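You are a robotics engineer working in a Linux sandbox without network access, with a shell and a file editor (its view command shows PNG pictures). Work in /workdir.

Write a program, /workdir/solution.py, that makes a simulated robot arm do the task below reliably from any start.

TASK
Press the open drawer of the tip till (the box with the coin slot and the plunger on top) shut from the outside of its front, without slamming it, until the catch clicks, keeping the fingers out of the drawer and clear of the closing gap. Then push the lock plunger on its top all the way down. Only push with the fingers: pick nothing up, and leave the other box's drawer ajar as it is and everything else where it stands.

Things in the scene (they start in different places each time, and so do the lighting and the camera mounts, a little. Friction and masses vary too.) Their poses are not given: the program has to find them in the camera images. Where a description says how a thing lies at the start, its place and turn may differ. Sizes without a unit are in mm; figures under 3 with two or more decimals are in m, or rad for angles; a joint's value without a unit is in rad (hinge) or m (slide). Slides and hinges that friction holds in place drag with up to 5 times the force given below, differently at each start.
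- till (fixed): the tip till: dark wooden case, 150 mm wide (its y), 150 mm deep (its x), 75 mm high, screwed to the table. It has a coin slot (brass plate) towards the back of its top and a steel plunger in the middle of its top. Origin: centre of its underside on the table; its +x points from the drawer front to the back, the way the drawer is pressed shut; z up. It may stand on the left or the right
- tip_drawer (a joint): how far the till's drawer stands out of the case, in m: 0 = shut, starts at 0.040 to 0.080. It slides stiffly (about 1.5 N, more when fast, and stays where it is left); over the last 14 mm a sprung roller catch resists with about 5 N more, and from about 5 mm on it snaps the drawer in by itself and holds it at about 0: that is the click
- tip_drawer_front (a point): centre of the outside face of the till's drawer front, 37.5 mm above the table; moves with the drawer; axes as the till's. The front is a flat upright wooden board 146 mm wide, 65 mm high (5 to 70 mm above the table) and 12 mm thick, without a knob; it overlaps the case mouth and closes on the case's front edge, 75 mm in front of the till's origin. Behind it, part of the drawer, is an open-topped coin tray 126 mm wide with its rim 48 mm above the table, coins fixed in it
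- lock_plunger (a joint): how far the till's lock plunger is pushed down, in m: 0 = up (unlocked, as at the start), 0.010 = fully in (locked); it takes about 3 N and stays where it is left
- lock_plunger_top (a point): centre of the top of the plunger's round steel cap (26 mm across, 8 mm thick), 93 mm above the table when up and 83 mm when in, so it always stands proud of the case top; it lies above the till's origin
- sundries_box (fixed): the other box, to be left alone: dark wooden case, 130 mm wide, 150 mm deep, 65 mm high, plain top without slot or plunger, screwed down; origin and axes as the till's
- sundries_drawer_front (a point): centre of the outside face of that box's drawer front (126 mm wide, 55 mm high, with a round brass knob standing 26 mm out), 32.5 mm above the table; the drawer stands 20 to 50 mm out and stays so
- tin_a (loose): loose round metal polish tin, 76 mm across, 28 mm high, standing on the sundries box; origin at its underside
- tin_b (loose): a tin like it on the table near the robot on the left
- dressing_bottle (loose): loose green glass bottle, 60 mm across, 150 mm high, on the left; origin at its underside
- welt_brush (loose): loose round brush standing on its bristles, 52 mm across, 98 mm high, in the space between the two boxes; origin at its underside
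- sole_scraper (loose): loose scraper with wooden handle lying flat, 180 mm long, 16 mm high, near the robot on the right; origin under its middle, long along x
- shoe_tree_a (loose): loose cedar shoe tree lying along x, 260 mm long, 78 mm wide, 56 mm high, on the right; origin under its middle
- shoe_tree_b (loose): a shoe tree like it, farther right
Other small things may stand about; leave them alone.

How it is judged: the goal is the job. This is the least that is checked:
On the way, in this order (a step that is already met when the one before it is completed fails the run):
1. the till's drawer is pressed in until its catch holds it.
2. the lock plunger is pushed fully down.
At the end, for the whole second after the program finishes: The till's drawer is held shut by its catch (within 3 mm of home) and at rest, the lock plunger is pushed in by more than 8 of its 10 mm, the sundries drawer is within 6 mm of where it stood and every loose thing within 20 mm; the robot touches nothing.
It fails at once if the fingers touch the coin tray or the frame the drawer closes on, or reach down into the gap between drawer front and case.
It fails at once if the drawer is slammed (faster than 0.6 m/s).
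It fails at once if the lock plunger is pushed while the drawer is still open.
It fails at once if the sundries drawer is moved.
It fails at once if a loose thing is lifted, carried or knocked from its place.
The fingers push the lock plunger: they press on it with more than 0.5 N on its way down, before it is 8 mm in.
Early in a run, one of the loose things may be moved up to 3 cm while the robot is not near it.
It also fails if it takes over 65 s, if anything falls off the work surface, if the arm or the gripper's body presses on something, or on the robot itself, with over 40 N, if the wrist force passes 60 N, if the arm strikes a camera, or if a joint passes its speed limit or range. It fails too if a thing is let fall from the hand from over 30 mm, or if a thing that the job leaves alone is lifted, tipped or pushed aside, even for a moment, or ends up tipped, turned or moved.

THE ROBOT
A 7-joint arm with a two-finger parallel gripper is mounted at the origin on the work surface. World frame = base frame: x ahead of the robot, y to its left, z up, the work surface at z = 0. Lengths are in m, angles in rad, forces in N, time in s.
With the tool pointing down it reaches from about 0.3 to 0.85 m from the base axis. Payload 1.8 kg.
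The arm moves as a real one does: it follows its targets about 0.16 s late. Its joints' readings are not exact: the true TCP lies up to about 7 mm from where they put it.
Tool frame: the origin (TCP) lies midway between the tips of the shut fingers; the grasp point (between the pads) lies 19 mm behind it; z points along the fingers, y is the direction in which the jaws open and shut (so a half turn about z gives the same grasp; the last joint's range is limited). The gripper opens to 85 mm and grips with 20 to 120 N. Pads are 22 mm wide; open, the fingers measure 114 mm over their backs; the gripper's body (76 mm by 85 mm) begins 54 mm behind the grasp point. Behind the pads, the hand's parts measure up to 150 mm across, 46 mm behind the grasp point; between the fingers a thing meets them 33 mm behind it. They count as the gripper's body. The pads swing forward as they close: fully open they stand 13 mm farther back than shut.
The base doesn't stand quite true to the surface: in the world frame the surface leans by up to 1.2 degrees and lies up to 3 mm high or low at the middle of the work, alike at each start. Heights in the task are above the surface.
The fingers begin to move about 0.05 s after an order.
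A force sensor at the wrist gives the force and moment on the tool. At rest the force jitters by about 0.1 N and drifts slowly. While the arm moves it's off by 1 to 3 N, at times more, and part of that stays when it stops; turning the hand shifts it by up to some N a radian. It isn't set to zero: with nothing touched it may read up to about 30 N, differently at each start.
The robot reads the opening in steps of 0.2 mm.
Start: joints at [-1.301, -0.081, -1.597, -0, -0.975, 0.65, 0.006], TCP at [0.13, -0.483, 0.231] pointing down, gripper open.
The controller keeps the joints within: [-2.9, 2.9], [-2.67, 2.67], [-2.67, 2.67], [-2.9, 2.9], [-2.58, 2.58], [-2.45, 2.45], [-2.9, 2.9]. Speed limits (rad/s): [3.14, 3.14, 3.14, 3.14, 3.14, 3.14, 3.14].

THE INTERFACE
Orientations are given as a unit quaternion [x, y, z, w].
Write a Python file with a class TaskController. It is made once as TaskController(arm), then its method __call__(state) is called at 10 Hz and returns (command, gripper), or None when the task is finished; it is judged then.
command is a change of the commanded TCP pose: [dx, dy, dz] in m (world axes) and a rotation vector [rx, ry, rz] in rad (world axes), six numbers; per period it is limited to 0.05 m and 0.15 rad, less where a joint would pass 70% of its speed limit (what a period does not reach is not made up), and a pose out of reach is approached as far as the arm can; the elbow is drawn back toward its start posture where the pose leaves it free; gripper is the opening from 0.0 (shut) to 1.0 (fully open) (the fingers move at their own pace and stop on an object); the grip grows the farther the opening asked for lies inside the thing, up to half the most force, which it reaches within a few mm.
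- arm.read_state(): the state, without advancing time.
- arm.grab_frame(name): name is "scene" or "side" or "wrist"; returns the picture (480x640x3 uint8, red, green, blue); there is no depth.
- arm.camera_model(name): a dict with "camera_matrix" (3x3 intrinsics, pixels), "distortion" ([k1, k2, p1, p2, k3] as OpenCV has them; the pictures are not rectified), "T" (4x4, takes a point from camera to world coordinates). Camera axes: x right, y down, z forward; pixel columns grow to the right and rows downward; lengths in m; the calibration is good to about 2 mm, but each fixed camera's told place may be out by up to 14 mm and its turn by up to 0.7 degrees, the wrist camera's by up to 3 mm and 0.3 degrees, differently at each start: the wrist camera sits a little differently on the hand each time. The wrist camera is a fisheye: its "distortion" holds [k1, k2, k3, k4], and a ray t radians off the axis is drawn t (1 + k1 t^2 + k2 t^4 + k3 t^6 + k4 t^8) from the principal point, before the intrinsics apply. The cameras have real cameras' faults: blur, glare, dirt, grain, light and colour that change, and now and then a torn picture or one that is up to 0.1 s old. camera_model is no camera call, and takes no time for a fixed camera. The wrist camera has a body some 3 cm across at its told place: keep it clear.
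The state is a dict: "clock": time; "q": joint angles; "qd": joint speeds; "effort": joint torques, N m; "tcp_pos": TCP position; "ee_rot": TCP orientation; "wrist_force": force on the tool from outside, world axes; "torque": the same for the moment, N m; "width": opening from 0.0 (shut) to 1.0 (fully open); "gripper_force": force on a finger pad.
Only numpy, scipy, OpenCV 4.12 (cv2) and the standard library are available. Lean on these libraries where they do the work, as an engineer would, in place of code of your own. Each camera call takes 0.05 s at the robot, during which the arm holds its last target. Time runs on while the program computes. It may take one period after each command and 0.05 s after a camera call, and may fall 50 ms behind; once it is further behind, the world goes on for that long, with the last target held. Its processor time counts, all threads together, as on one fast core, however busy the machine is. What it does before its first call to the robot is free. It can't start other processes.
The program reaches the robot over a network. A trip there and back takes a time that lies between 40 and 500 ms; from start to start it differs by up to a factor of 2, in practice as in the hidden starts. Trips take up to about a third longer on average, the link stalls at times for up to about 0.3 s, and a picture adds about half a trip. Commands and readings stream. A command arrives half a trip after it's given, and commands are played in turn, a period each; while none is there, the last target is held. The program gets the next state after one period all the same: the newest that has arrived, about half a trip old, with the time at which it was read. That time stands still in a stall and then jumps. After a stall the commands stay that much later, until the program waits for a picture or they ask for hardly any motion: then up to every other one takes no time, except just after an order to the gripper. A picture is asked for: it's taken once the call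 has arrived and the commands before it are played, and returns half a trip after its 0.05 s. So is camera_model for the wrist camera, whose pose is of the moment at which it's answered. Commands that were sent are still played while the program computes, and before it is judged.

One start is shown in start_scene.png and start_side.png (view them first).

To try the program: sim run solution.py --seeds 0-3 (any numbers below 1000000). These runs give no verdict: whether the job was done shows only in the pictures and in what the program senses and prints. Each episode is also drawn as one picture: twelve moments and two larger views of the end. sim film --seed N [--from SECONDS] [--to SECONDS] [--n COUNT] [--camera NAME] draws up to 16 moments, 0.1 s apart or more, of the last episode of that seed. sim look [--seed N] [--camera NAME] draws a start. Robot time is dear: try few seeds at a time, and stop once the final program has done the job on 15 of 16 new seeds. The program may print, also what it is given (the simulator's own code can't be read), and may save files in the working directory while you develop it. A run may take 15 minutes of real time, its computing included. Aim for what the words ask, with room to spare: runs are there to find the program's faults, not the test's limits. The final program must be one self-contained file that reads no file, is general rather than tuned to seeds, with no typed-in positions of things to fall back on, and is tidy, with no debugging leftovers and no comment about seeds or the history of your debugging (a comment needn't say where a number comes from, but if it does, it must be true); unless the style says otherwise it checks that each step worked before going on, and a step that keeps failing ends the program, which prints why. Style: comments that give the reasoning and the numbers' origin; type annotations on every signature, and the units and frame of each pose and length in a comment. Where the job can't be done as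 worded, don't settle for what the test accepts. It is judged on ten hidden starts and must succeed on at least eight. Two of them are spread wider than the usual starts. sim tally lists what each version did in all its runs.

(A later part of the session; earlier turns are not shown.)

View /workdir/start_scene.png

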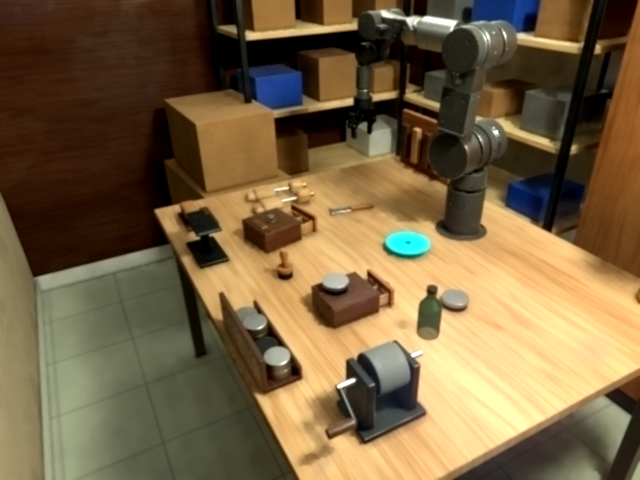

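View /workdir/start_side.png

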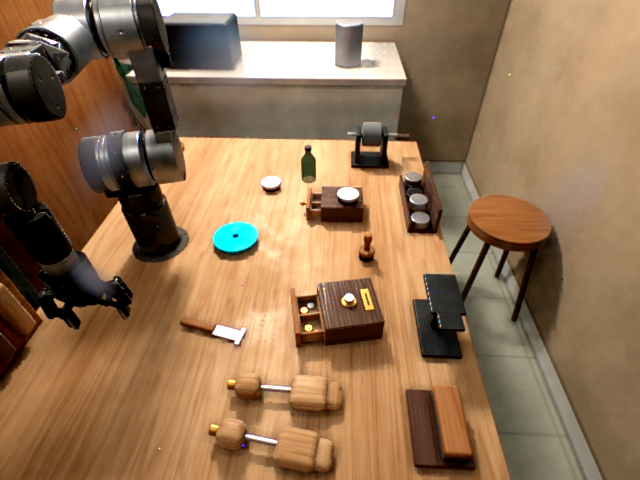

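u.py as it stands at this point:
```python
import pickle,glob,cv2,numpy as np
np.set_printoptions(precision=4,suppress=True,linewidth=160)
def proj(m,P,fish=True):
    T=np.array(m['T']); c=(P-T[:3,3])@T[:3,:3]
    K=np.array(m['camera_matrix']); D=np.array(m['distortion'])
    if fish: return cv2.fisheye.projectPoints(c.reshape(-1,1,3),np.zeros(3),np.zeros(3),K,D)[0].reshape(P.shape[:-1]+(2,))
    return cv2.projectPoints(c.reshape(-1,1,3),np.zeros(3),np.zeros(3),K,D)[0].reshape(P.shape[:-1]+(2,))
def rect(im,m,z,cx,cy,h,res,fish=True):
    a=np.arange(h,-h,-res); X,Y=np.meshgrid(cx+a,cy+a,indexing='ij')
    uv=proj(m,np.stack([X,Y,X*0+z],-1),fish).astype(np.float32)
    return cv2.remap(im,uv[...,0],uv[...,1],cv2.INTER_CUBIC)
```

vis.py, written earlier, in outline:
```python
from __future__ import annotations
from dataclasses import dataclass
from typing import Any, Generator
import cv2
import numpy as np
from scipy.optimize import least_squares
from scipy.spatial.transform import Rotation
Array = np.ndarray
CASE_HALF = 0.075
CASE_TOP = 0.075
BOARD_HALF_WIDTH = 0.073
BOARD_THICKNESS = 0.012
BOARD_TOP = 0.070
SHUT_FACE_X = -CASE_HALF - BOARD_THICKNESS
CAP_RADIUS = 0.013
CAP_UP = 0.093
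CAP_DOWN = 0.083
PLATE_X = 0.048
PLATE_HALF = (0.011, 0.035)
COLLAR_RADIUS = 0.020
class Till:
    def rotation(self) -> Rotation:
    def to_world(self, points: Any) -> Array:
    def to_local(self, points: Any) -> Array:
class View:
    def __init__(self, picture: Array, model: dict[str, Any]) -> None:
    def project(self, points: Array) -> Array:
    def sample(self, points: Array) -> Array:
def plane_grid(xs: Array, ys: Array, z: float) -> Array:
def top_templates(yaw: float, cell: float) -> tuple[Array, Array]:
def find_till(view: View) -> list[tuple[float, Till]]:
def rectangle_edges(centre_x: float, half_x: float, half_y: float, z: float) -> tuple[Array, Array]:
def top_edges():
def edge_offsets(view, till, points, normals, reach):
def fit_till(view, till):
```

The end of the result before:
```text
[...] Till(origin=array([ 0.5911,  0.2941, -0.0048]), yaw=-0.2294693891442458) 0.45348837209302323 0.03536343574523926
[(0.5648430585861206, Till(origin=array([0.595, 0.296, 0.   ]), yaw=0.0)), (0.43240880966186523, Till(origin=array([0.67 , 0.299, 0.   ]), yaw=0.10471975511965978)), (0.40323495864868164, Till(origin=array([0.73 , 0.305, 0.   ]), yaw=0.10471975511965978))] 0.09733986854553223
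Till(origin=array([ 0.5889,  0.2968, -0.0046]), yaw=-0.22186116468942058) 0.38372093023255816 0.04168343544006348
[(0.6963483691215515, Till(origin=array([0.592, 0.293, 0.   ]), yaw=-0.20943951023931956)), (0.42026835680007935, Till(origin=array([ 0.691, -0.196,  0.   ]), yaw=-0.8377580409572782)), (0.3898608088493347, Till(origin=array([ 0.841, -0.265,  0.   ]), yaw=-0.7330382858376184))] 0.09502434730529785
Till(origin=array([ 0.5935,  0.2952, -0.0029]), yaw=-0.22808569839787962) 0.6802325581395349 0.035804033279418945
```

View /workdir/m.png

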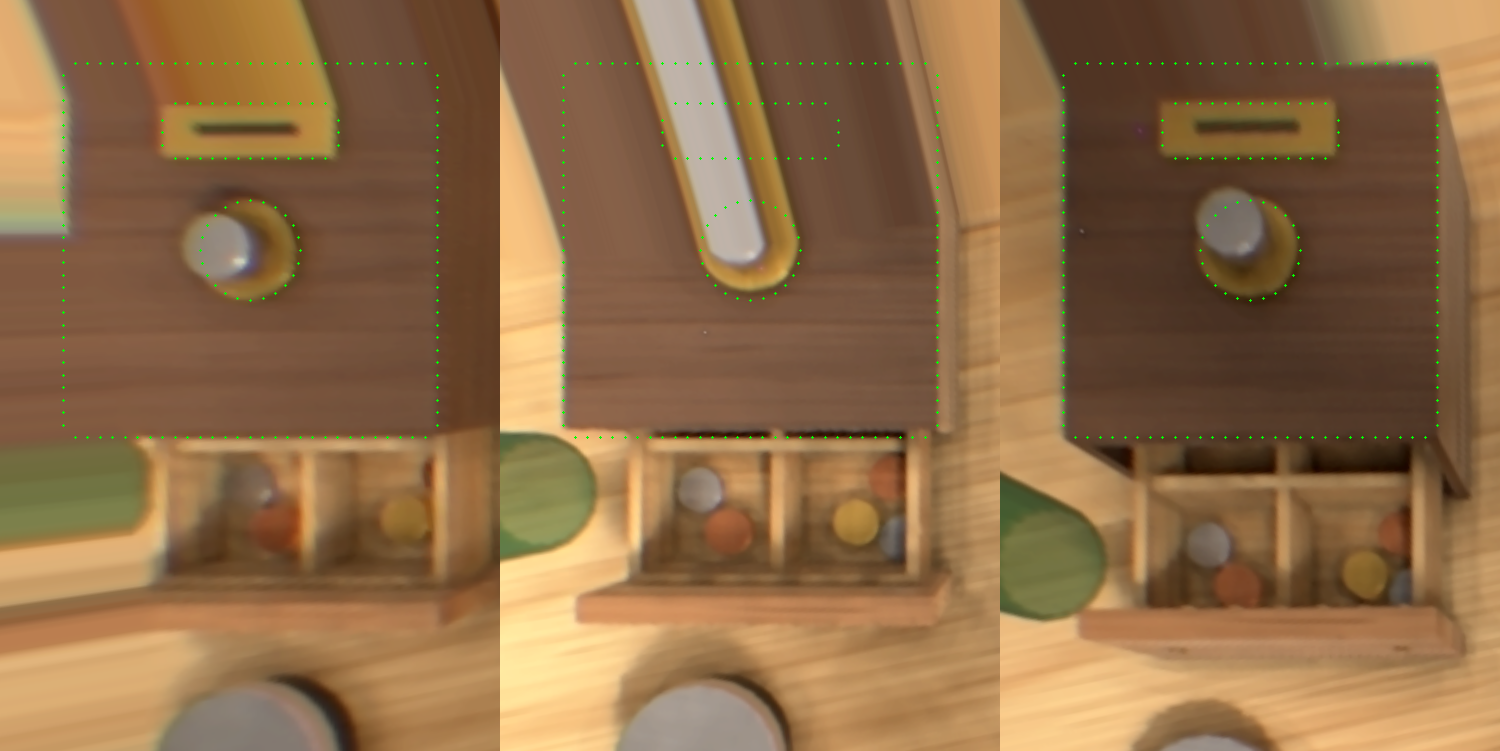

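```bash
cd /workdir; cat vis.py > p2.py; cat >> p2.py <<'E'

import pickle,time,os
np.set_printoptions(precision=4,suppress=True,linewidth=160)
def hand(yaw,tilt): return Rotation.from_euler('ZY',[yaw,-tilt])*Rotation.from_rotvec([np.pi,0,0])
class TaskController:
    def __init__(s,arm):
        s.arm=arm; s.g=s.run(); s.rec=[]; s.grip=1.0; s.log=[]; s.tag=''
    def __call__(s,st):
        s.st=st
        try: c=next(s.g)
        except StopIteration:
            pickle.dump((s.rec,s.log),open(f'/workdir/data/q_{time.time():.2f}_{os.getpid()}.pkl','wb')); return None
        s.p=s.p+c[:3]; s.r=Rotation.from_rotvec(c[3:])*s.r
        s.log.append(dict(st,cmd=s.p,tag=s.tag))
        return c,s.grip
    def snap(s,tag):
        im=s.arm.grab_frame('wrist'); m=s.arm.camera_model('wrist'); st=s.arm.read_state()
        s.rec.append((tag,im,m,st)); return View(im,m)
    def move(s,p,r,v=0.3,settle=True):
        d=np.array(p)-s.p; w=(r*s.r.inv()).as_rotvec()
        n=int(max(np.linalg.norm(d)/v,np.linalg.norm(w)/0.8)*15)+3
        u=np.linspace(0,1,n+1); u=u*u*(3-2*u)
        for k in np.diff(u): yield np.r_[d*k,w*k]
        if settle:
            for i in range(30):
                yield np.zeros(6)
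                if i>3 and abs(s.st['qd']).max()<0.02: break
            print('settled',i,s.st['clock'],s.st['tcp_pos']-s.p, (Rotation.from_quat(s.st['ee_rot'])*s.r.inv()).as_rotvec())
    def sync(s):
        s.p=np.array(s.st['tcp_pos']); s.r=Rotation.from_quat(s.st['ee_rot'])
    def push(s,d,dist,v,fmax):
        f0=s.st['wrist_force'].copy()
        for i in range(int(dist/v*10)):
            if -(s.st['wrist_force']-f0)@d>fmax: break
            yield np.r_[d*v/10,0,0,0]
    def run(s):
        s.sync()
        yield from s.move([0.43,0,0.36],hand(0,0.4)); s.sync()
        c=find_till(s.snap('over')); print(c); T=c[0][1]
        if c[0][0]<0.5: return
        yield from s.move(T.to_world([-0.12,0,0.21]),hand(T.yaw,0.3))
        T,q=fit_till(s.snap('close'),T); print(T,q)
        if q<0.5: return
        s.grip=0
        H=hand(T.yaw,0.35); ex=T.rotation.apply([1.,0,0])
        yield from s.move(T.to_world([-0.195,0,0.14]),H,settle=False)
        yield from s.move(T.to_world([-0.195,0,0.047]),H,0.15)
        s.tag='push'
        yield from s.push(ex,0.080,0.025,25)
        for i in range(5): yield np.zeros(6)
        s.snap('near')
        f0=s.st['wrist_force'].copy()
        yield from s.push(ex,0.026,0.006,20)
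        for i in range(15): yield np.zeros(6)
        s.tag=''
        yield from s.move(s.p-ex*0.025,H,0.1,False)
        yield from s.move(T.to_world([-0.12,0,0.14]),H,0.2,False)
        yield from s.move(T.to_world([-0.075,0,0.21]),hand(T.yaw,0.2))
        T2,q=fit_till(s.snap('shut'),T); print(T2,q)
        H=hand(T.yaw,0)
        yield from s.move(T2.to_world([0,0,0.108]),H,0.15)
        s.snap('above'); s.tag='press'
        yield from s.push(np.array([0,0,-1.]),0.032,0.006,22)
        for i in range(15): yield np.zeros(6)
        s.tag=''
        yield from s.move(T2.to_world([0,0,0.13]),H,0.15,False)
        yield from s.move(T.to_world([-0.14,0,0.13]),hand(T.yaw,0.5))
        s.snap('end'); s.rec.append(('T',T,T2,None)); s.rec[-1]=('T',(T.origin,T.yaw),(T2.origin,T2.yaw),None)
E
sim run p2.py --seeds 1-2
```

```text
seed 1: ran (36.13 s, 0.12 s of it while the program computed)
  peaks (forces smoothed over 0.04 s; joint_speed as a share of its limit): {'wrist_N': 22.37, 'joint_speed': 0.31}
  printed:
    settled 4 3.6167 [ 0.0005 -0.0064  0.0087] [-0.0006 -0.0181 -0.0008]
    [(0.8672997355461121, Till(origin=array([ 0.613, -0.139,  0.   ]), yaw=0.20943951023931956)), (0.4359496235847473, Till(origin=array([ 0.832, -0.262,  0.   ]), yaw=0.8377580409572782)), (0.41974806785583496, Till(origin=array([0.841, 0.188, 0.   ]), yaw=0.10471975511965978))]
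    settled 4 6.1333 [0.0012 0.0002 0.0009] [-0.0016 -0.0031  0.0005]
    Till(origin=array([ 0.6147, -0.139 , -0.0052]), yaw=0.20987322199888295) 0.9476744186046512
    settled 4 9.1083 [ 0.0011 -0.0002  0.001 ] [-0.0008 -0.0021  0.0004]
    settled 4 21.6833 [-0.0002 -0.0007  0.0001] [ 0.0006 -0.0023 -0.0012]
    Till(origin=array([ 0.6155, -0.139 , -0.0025]), yaw=0.2127607187847183) 0.9418604651162791
    settled 4 24.2 [ 0.0008 -0.      0.001 ] [-0.0001 -0.0021  0.0004]
    settled 6 34.1833 [ 0.0015 -0.0001  0.0022] [-0.003  -0.0029  0.0023]
seed 2: ran (36.17 s, 0.18 s of it while the program computed)
  peaks (forces smoothed over 0.04 s; joint_speed as a share of its limit): {'wrist_N': 25.23, 'joint_speed': 0.3}
  printed:
    settled 4 3.6083 [ 0.0006 -0.0064  0.0087] [-0.0007 -0.0182 -0.0008]
    [(0.6815543174743652, Till(origin=array([0.574, 0.167, 0.   ]), yaw=-0.20943951023931956)), (0.5480279922485352, Till(origin=array([ 0.616, -0.136,  0.   ]), yaw=-0.10471975511965978)), (0.5435328483581543, Till(origin=array([0.841, 0.191, 0.   ]), yaw=-0.10471975511965978))]
    settled 4 6.2333 [0.001  0.0002 0.0009] [ 0.0006 -0.0027  0.0008]
    Till(origin=array([0.5734, 0.1692, 0.0004]), yaw=-0.21423246057255954) 0.7383720930232558
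    settled 4 9.1833 [0.001  0.0005 0.0009] [ 0.0002 -0.0018  0.0005]
    settled 5 21.8917 [-0.0002  0.0006  0.0001] [-0.0008 -0.0012  0.0019]
    Till(origin=array([ 0.5748,  0.1688, -0.002 ]), yaw=-0.22130660148760167) 0.9302325581395349
    settled 4 24.3917 [0.0007 0.0004 0.0009] [-0.0002 -0.0021  0.0009]
    settled 5 34.25 [0.0015 0.0004 0.0024] [ 0.0034 -0.0022 -0.002 ]
seed 1 drawn, picture: /workdir/pics/film_3_1.png
seed 2 drawn, picture: /workdir/pics/film_3_2.png
2 run
```

```bash
cd /workdir; cat > t2.py <<'E'
from u import *
from vis import *
O=[]
for f in sorted(glob.glob('data/q_*')):
    rec,log=pickle.load(open(f,'rb'))
    O.append([r[1][...,::-1] for r in rec[:-1]])
    T=Till(*rec[-1][1]);T2=Till(*rec[-1][2]); last=''
    for k,s in enumerate(log):
        if s['tag']!=last: f0=s['wrist_force']; print(s['tag'])
        last=s['tag']
        if s['tag'] and k%2==0:
            t=T if last=='push' else T2
            print(round(s['clock'],2),(t.to_local(s['cmd'])*1e3).round(1),(t.to_local(s['tcp_pos'])*1e3).round(1),t.rotation.inv().apply(s['wrist_force']-f0).round(1),round(s['width'],3))
cv2.imwrite('m.png',np.vstack([np.hstack(o[i:i+3]) for o in O for i in (0,3)]))
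E
python3 t2.py
```

View /workdir/m.png

View /workdir/pics/film_3_1.png

```text
push
9.18 [-192.5   -0.    47. ] [-194.2    0.7   47.9] [0. 0. 0.] 0.0
9.37 [-187.5   -0.    47. ] [-194.2    0.6   47.6] [-0.2  0.1 -0.1] 0.0
9.57 [-182.5   -0.    47. ] [-194.2   -0.1   45.7] [0.  0.1 0. ] 0.0
9.78 [-177.5   -0.    47. ] [-188.8   -1.5   45.1] [-0.1 -0.4 -0. ] 0.0
9.98 [-172.5   -0.    47. ] [-183.1   -0.6   47. ] [-0.4 -0.2  0.2] 0.0
10.18 [-167.5   -0.    47. ] [-178.6   -0.1   47.2] [-0.4 -0.5 -0.1] 0.0
10.38 [-162.5   -0.    47. ] [-173.7    0.1   47.3] [-0.4  0.2  0.2] 0.0
10.58 [-157.5   -0.    47. ] [-168.7    0.2   47.3] [ 0.1 -0.3 -0.1] 0.0
10.78 [-152.5   -0.    47. ] [-163.8    0.2   47.3] [-0.2 -0.1  0.1] 0.0
10.98 [-147.5   -0.    47. ] [-158.8    0.2   47.3] [-0.   0.1  0. ] 0.0
11.18 [-142.5   -0.    47. ] [-154.8    0.2   47.2] [-5.3 -0.1  3.8] -0.0
11.37 [-137.5   -0.    47. ] [-149.8    0.2   47.1] [-4.8  0.1  2.6] -0.0
11.57 [-132.5   -0.    47. ] [-144.4    0.3   47. ] [-4.6  0.7  1.6] -0.0
11.78 [-127.5   -0.    47. ] [-139.1    0.3   47. ] [-4.7  1.3  1.1] -0.0
11.97 [-122.5   -0.    47. ] [-134.3    0.3   47. ] [-4.6  1.8  0.1] -0.0
12.17 [-117.5   -0.    47. ] [-129.5    0.3   46.9] [-4.8  2.3 -1.5] -0.0
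12.38 [-117.5   -0.    47. ] [-124.3    0.4   46.8] [-4.9  1.9 -1.1] -0.0
12.58 [-117.5   -0.    47. ] [-119.1    0.4   46.7] [-4.6  1.4 -1.5] -0.0
12.78 [-116.9   -0.    47. ] [-117.3    0.4   46.8] [-4.6  1.9 -2.6] -0.0
13.48 [-115.7   -0.    47. ] [-117.2    0.3   47. ] [-4.8  2.2 -4.2] -0.0
13.69 [-114.5   -0.    47. ] [-116.5    0.2   47.2] [-4.7  2.2 -4.3] -0.0
13.89 [-113.3   -0.    47. ] [-115.2    0.1   47.2] [-4.7  2.2 -4.4] -0.0
14.09 [-112.1   -0.    47. ] [-114.2    0.1   47.2] [-4.6  2.2 -4.3] -0.0
14.28 [-110.9   -0.    47. ] [-113.1    0.1   47.2] [-4.6  2.5 -4.5] -0.0
14.49 [-109.7   -0.    47. ] [-111.8    0.1   47.1] [-4.6  2.5 -4.3] -0.0
14.69 [-108.5   -0.    47. ] [-110.7    0.1   47.1] [-4.6  2.7 -4.4] -0.0
14.89 [-107.3   -0.    47. ] [-109.5    0.1   47.1] [-4.9  2.8 -4.5] -0.0
15.09 [-106.1   -0.    47. ] [-108.3    0.2   47.1] [-5.3  2.8 -4.4] -0.0
15.29 [-104.9   -0.    47. ] [-107.1    0.2   47.1] [-5.   2.4 -4.1] -0.0
15.49 [-103.7   -0.    47. ] [-106.3    0.1   47. ] [-6.9  2.9 -2.5] -0.0
15.68 [-102.5   -0.    47. ] [-105.9    0.1   46.9] [-9.9  3.3 -0.3] -0.0
15.88 [-101.3   -0.    47. ] [-105.4    0.1   46.9] [-12.4   3.6   1.5] -0.0
16.09 [-100.1   -0.    47. ] [-105.     0.1   46.8] [-16.5   4.    4.8] -0.0
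16.27 [-98.9  -0.   47. ] [-104.8    0.1   46.7] [-19.8   3.9   7.5] -0.0
16.49 [-97.7  -0.   47. ] [-103.4    0.1   46.8] [-17.4   3.6   5.6] -0.0
16.68 [-96.5  -0.   47. ] [-101.4    0.2   46.8] [-14.3   3.7   2.9] -0.0
16.79 [-95.3  -0.   47. ] [-100.3    0.2   46.8] [-11.5   3.5   1.1] -0.0
17.08 [-94.1  -0.   47. ] [-98.2   0.2  46.8] [-10.3   3.9  -0.3] -0.0
17.27 [-92.9  -0.   47. ] [-97.    0.2  46.8] [-8.9  3.7 -1.5] -0.0
17.49 [-91.7  -0.   47. ] [-95.1   0.2  46.8] [-6.3  3.5 -3.6] -0.0
17.69 [-91.7  -0.   47. ] [-93.4   0.1  47. ] [-4.4  2.7 -3.8] -0.0
17.88 [-91.7  -0.   47. ] [-91.9  -0.1  47.2] [-5.2  2.6 -3.2] -0.0
18.07 [-91.7  -0.   47. ] [-91.9  -0.1  47.2] [-6.7  2.7 -1.6] -0.0
18.29 [-91.7  -0.   47. ] [-91.9  -0.1  47.2] [-6.9  2.6 -1.6] -0.0
18.48 [-91.7  -0.   47. ] [-91.9  -0.1  47.2] [-6.9  2.6 -1.5] -0.0
18.68 [-91.7  -0.   47. ] [-91.9  -0.1  47.2] [-6.9  2.5 -1.5] -0.0
18.89 [-91.7  -0.   47. ] [-91.9  -0.1  47.2] [-7.   2.7 -1.3] -0.0

press
24.39 [ -0.   -0.  107.4] [  0.6   0.5 108.9] [0. 0. 0.] 0.0
25.04 [ -0.   -0.  106.2] [  0.6   0.3 108.4] [-0.   0.2  0.1] 0.0
25.23 [ -0.  -0. 105.] [  0.5   0.3 108. ] [0.1 0.  0.1] 0.0
25.45 [ -0.   -0.  103.8] [  0.4   0.2 107.5] [-0.2  0.  -0.2] 0.0
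25.65 [ -0.   -0.  102.6] [  1.4   0.7 106.9] [-0.2  0.1  0.1] 0.0
25.85 [ -0.   -0.  101.4] [  2.    1.1 106.2] [-0.1 -0.   0.2] 0.0
26.03 [ -0.   -0.  100.2] [  1.5   0.8 104.4] [-0.1  0.1  0.1] 0.0
26.23 [-0. -0. 99.] [  0.8   0.4 102.5] [-0.2 -0.   0.1] 0.0
26.43 [-0.  -0.  97.8] [  0.7   0.3 101.1] [-0.1 -0.1  0.1] 0.0
26.65 [-0.  -0.  96.6] [ 0.6  0.3 99.7] [-0.1 -0.3 -0. ] 0.0
26.85 [-0.  -0.  95.4] [ 0.6  0.3 98.5] [ 0.  -0.3  0.1] 0.0
27.04 [-0.  -0.  94.2] [ 0.6  0.3 97.3] [-0.3 -0.1 -0.1] 0.0
27.24 [-0. -0. 93.] [ 0.6  0.3 96.1] [-0.2 -0.1 -0.4] 0.0
27.45 [-0.  -0.  91.8] [ 0.6  0.3 94.9] [-0.4 -0.1 -0.1] 0.0
27.63 [-0.  -0.  90.6] [ 0.6  0.3 93.8] [-0.2 -0.3 -0.3] 0.0
27.85 [-0.  -0.  89.4] [ 0.6  0.3 92.5] [-0.3 -0.2  0.1] 0.0
28.04 [-0.  -0.  88.2] [ 0.6  0.3 92.1] [-1.1 -0.6  4.9] 0.0
28.25 [-0. -0. 87.] [ 0.7  0.3 91.9] [-1.8 -1.2  8.5] 0.0
28.44 [-0.  -0.  85.8] [ 0.6  0.3 90.7] [-2.1 -0.8  8.4] 0.0
28.65 [-0.  -0.  84.6] [ 0.6  0.3 89.4] [-1.8 -1.   8.5] 0.0
28.84 [-0.  -0.  83.4] [ 0.6  0.3 88.2] [-1.8 -0.9  8.7] 0.0
29.05 [-0.  -0.  82.2] [ 0.6  0.3 87. ] [-1.9 -1.   8.7] 0.0
29.25 [-0. -0. 81.] [ 0.5  0.3 85.7] [-2.1 -1.   8.6] 0.0
29.44 [-0.  -0.  79.8] [ 0.6  0.3 84.6] [-2.2 -0.9  8.9] 0.0
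29.64 [-0.  -0.  78.6] [ 0.5  0.3 83.4] [-2.3 -0.9  8.6] 0.0
29.85 [-0.  -0.  77.4] [ 0.5  0.3 82.1] [-2.4 -0.7  8.5] 0.0
30.05 [-0.  -0.  76.2] [ 0.6  0.3 82.1] [-3.5 -1.5 13.9] 0.0
30.23 [-0.  -0.  76.2] [ 0.5  0.3 82. ] [-4.7 -1.8 18.3] 0.0
30.43 [-0.  -0.  76.2] [ 0.6  0.3 82. ] [-5.7 -2.4 22.9] 0.0
30.63 [-0.  -0.  76.2] [ 0.6  0.3 82. ] [-6.4 -2.7 24. ] 0.0
30.63 [-0.  -0.  76.2] [ 0.6  0.3 82. ] [-6.4 -2.7 24. ] 0.0
31.05 [-0.  -0.  76.2] [ 0.6  0.3 81.9] [-6.2 -2.8 24.1] 0.0
31.24 [-0.  -0.  76.2] [ 0.6  0.3 81.9] [-6.2 -2.8 24.6] 0.0
31.44 [-0.  -0.  76.2] [ 0.6  0.3 81.9] [-6.2 -2.7 24.4] 0.0

push
9.21 [-190.   -0.   47.] [-194.1   -0.3   47.8] [-0.2  0.2  0.2] 0.0
9.42 [-185.   -0.   47.] [-194.1   -0.2   47.3] [-0.1  0.5  0.3] 0.0
9.61 [-180.   -0.   47.] [-193.3    2.    43.8] [-0.6  0.8 -0.3] 0.0
9.8 [-175.   -0.   47.] [-185.6    0.8   46.4] [-0.1 -0.1  0.9] 0.0
10.02 [-170.   -0.   47.] [-180.     0.4   47.1] [-0.1  0.4 -0.3] 0.0
10.21 [-165.   -0.   47.] [-175.2    0.1   47.3] [0.1 0.1 0.5] 0.0
10.41 [-160.   -0.   47.] [-170.1   -0.2   47.4] [0.  0.1 0.1] 0.0
10.6 [-155.   -0.   47.] [-165.2   -0.4   47.4] [ 0.5  0.1 -0.1] 0.0
10.82 [-150.   -0.   47.] [-159.9   -0.3   47.4] [-0.2  0.5 -0. ] 0.0
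11.01 [-145.   -0.   47.] [-155.3   -0.1   47.3] [-0.2  0.1 -0.1] 0.0
11.21 [-140.   -0.   47.] [-150.7   -0.    47.2] [-1.9 -0.1  1.4] -0.0
11.41 [-135.   -0.   47.] [-145.6    0.    47.2] [-1.6 -0.3  0.2] 0.0
11.6 [-130.   -0.   47.] [-140.7    0.    47.2] [-2.1 -0.2  0.3] 0.0
11.81 [-125.   -0.   47.] [-135.6    0.1   47.1] [-2.  -0.4 -0.4] 0.0
12.02 [-120.   -0.   47.] [-130.4    0.2   47.1] [-1.4 -1.1 -0.9] 0.0
12.21 [-117.5   -0.    47. ] [-125.6    0.2   47.1] [-1.8 -0.5 -1.1] 0.0
12.42 [-117.5   -0.    47. ] [-120.4    0.2   47. ] [-2.1 -1.  -1.4] 0.0
12.6 [-117.5   -0.    47. ] [-117.3    0.3   47.2] [-1.7 -0.2 -1.4] 0.0
13.28 [-116.3   -0.    47. ] [-116.9    0.3   47.3] [-1.7  0.5 -1.5] 0.0
13.49 [-115.1   -0.    47. ] [-116.8    0.3   47.2] [-2.1  0.7 -1.4] 0.0
13.68 [-113.9   -0.    47. ] [-115.9    0.2   47.3] [-1.6  0.8 -1.5] 0.0
13.88 [-112.7   -0.    47. ] [-114.7    0.2   47.3] [-1.6  1.  -1.4] 0.0
14.08 [-111.5   -0.    47. ] [-113.4    0.2   47.3] [-1.6  1.5 -1.3] 0.0
14.28 [-110.3   -0.    47. ] [-112.2    0.1   47.4] [-1.8  1.7 -1.2] 0.0
14.48 [-109.1   -0.    47. ] [-111.     0.    47.4] [-2.   1.9 -1.4] 0.0
14.69 [-107.9   -0.    47. ] [-109.7    0.    47.4] [-1.8  1.5 -1.2] 0.0
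14.88 [-106.7   -0.    47. ] [-108.6    0.    47.4] [-1.6  1.7 -0.9] 0.0
15.08 [-105.5   -0.    47. ] [-107.4    0.1   47.3] [-1.8  1.5 -1. ] 0.0
15.28 [-104.3   -0.    47. ] [-106.8    0.1   47.2] [-4.8  1.3  0.8] 0.0
15.48 [-103.1   -0.    47. ] [-106.4    0.1   47.2] [-7.6  0.9  3.5] 0.0
15.68 [-101.9   -0.    47. ] [-106.     0.1   47.1] [-10.9   0.8   6.1] 0.0
15.88 [-100.7   -0.    47. ] [-105.7    0.2   47. ] [-14.    0.4   8.9] -0.0
16.08 [-99.5  -0.   47. ] [-105.5    0.2   47. ] [-17.4  -0.1  11.9] -0.0
16.28 [-98.3  -0.   47. ] [-104.1    0.2   47. ] [-15.    0.5   9.9] -0.0
16.48 [-97.1  -0.   47. ] [-101.9    0.2   47. ] [-11.7   0.4   7.2] -0.0
16.68 [-95.9  -0.   47. ] [-100.1    0.1   47.1] [-8.1  1.1  3.7] -0.0
16.88 [-94.7  -0.   47. ] [-98.    0.2  47.1] [-5.2  0.9  1.8] 0.0
17.09 [-93.5  -0.   47. ] [-96.3   0.2  47.1] [-3.6  1.   0.3] 0.0
17.27 [-92.3  -0.   47. ] [-94.8   0.2  47.1] [-3.1  0.8 -0.5] 0.0
17.48 [-91.7  -0.   47. ] [-92.5  -0.2  47.7] [-0.3  0.5 -1.2] 0.0
17.67 [-91.7  -0.   47. ] [-92.4  -0.2  47.5] [-6.   0.4  2.7] -0.0
17.88 [-91.7  -0.   47. ] [-92.3  -0.1  47.4] [-9.4  0.5  6. ] -0.0
18.08 [-91.7  -0.   47. ] [-92.3  -0.2  47.4] [-9.7  0.5  6.1] -0.0
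18.29 [-91.7  -0.   47. ] [-92.3  -0.1  47.4] [-9.8  0.6  6.1] -0.0
18.49 [-91.7  -0.   47. ] [-92.3  -0.2  47.4] [-9.9  0.7  6.2] -0.0
18.69 [-91.7  -0.   47. ] [-92.3  -0.2  47.4] [-9.7  0.6  6.1] -0.0
18.89 [-91.7  -0.   47. ] [-92.3  -0.1  47.4] [-9.8  0.7  6.1] -0.0

press
24.2 [  0.   -0.  107.4] [  0.7  -0.2 109. ] [0. 0. 0.] 0.0
24.88 [  0.   -0.  106.2] [  0.7  -0.  108.4] [-0.  -0.1 -0.3] 0.0
25.07 [  0.  -0. 105.] [  0.7  -0.  108.1] [ 0.2 -0.  -0.2] 0.0
25.27 [  0.   -0.  103.8] [  0.5   0.1 107.4] [ 0.1  0.  -0.1] 0.0
25.47 [  0.   -0.  102.6] [  1.3  -0.3 106.7] [-0.1 -0.1 -0.2] 0.0
25.68 [  0.   -0.  101.4] [  2.1  -0.7 106. ] [ 0.2 -0.1 -0.5] 0.0
25.87 [  0.   -0.  100.2] [  1.5  -0.4 104.1] [ 0.2  0.3 -0.4] 0.0
26.07 [ 0. -0. 99.] [  0.9  -0.1 102.2] [ 0.5 -0.2 -0.2] 0.0
26.27 [ 0.  -0.  97.8] [  0.8  -0.1 100.9] [ 0.3 -0.2 -0.4] 0.0
26.47 [ 0.  -0.  96.6] [ 0.7 -0.  99.6] [ 0.1  0.1 -0.5] 0.0
26.66 [ 0.  -0.  95.4] [ 0.7 -0.  98.4] [ 0.2 -0.2 -0.3] 0.0
26.8 [ 0.  -0.  94.2] [ 0.7 -0.  97.6] [-0.2 -0.3 -0.1] 0.0
27.08 [ 0. -0. 93.] [ 0.7 -0.  95.9] [ 0.1 -0.3 -0.3] 0.0
27.28 [ 0.  -0.  91.8] [ 0.8 -0.1 95.2] [-0.1 -0.2 -0.3] 0.0
27.48 [ 0.  -0.  90.6] [ 0.7 -0.  94. ] [ 0.1  0.1 -0.3] 0.0
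27.68 [ 0.  -0.  89.4] [ 0.7 -0.  92.8] [ 0.2 -0.3 -0.2] 0.0
27.88 [ 0.  -0.  88.2] [ 0.7 -0.1 91.8] [-0.4  0.2  0.1] 0.0
28.07 [ 0. -0. 87.] [ 0.8 -0.1 91.7] [-1.5  0.7  7.7] 0.0
28.28 [ 0.  -0.  85.8] [ 0.8 -0.1 91.1] [-1.8  0.8  9. ] 0.0
28.48 [ 0.  -0.  84.6] [ 0.8 -0.1 89.9] [-1.7  0.8  9.1] 0.0
28.68 [ 0.  -0.  83.4] [ 0.8 -0.1 88.7] [-2.   1.1  8.8] 0.0
28.88 [ 0.  -0.  82.2] [ 0.8 -0.1 87.5] [-2.  1.  9.] 0.0
29.08 [ 0. -0. 81.] [ 0.8 -0.1 86.3] [-1.9  0.9  8.9] 0.0
29.28 [ 0.  -0.  79.8] [ 0.7 -0.1 85. ] [-1.9  1.1  8.8] 0.0
29.48 [ 0.  -0.  78.6] [ 0.8 -0.  83.9] [-2.2  1.2  8.9] 0.0
29.67 [ 0.  -0.  77.4] [ 0.7 -0.  82.7] [-1.8  1.1  9. ] 0.0
29.88 [ 0.  -0.  76.2] [ 0.7 -0.1 81.7] [-2.3  1.2  8.5] 0.0
30.07 [ 0.  -0.  76.2] [ 0.7 -0.1 81.6] [-3.4  1.7 15.2] 0.0
30.28 [ 0.  -0.  76.2] [ 0.8 -0.1 81.6] [-4.6  2.2 19.6] 0.0
30.48 [ 0.  -0.  76.2] [ 0.8 -0.1 81.6] [-4.8  2.7 21.1] 0.0
30.68 [ 0.  -0.  76.2] [ 0.8 -0.1 81.6] [-4.8  2.7 21.1] 0.0
30.88 [ 0.  -0.  76.2] [ 0.8 -0.1 81.6] [-5.   2.7 21.2] 0.0
31.08 [ 0.  -0.  76.2] [ 0.8 -0.1 81.6] [-5.   2.8 21.2] 0.0
31.28 [ 0.  -0.  76.2] [ 0.8 -0.1 81.6] [-5.2  2.5 21.4] 0.0
```

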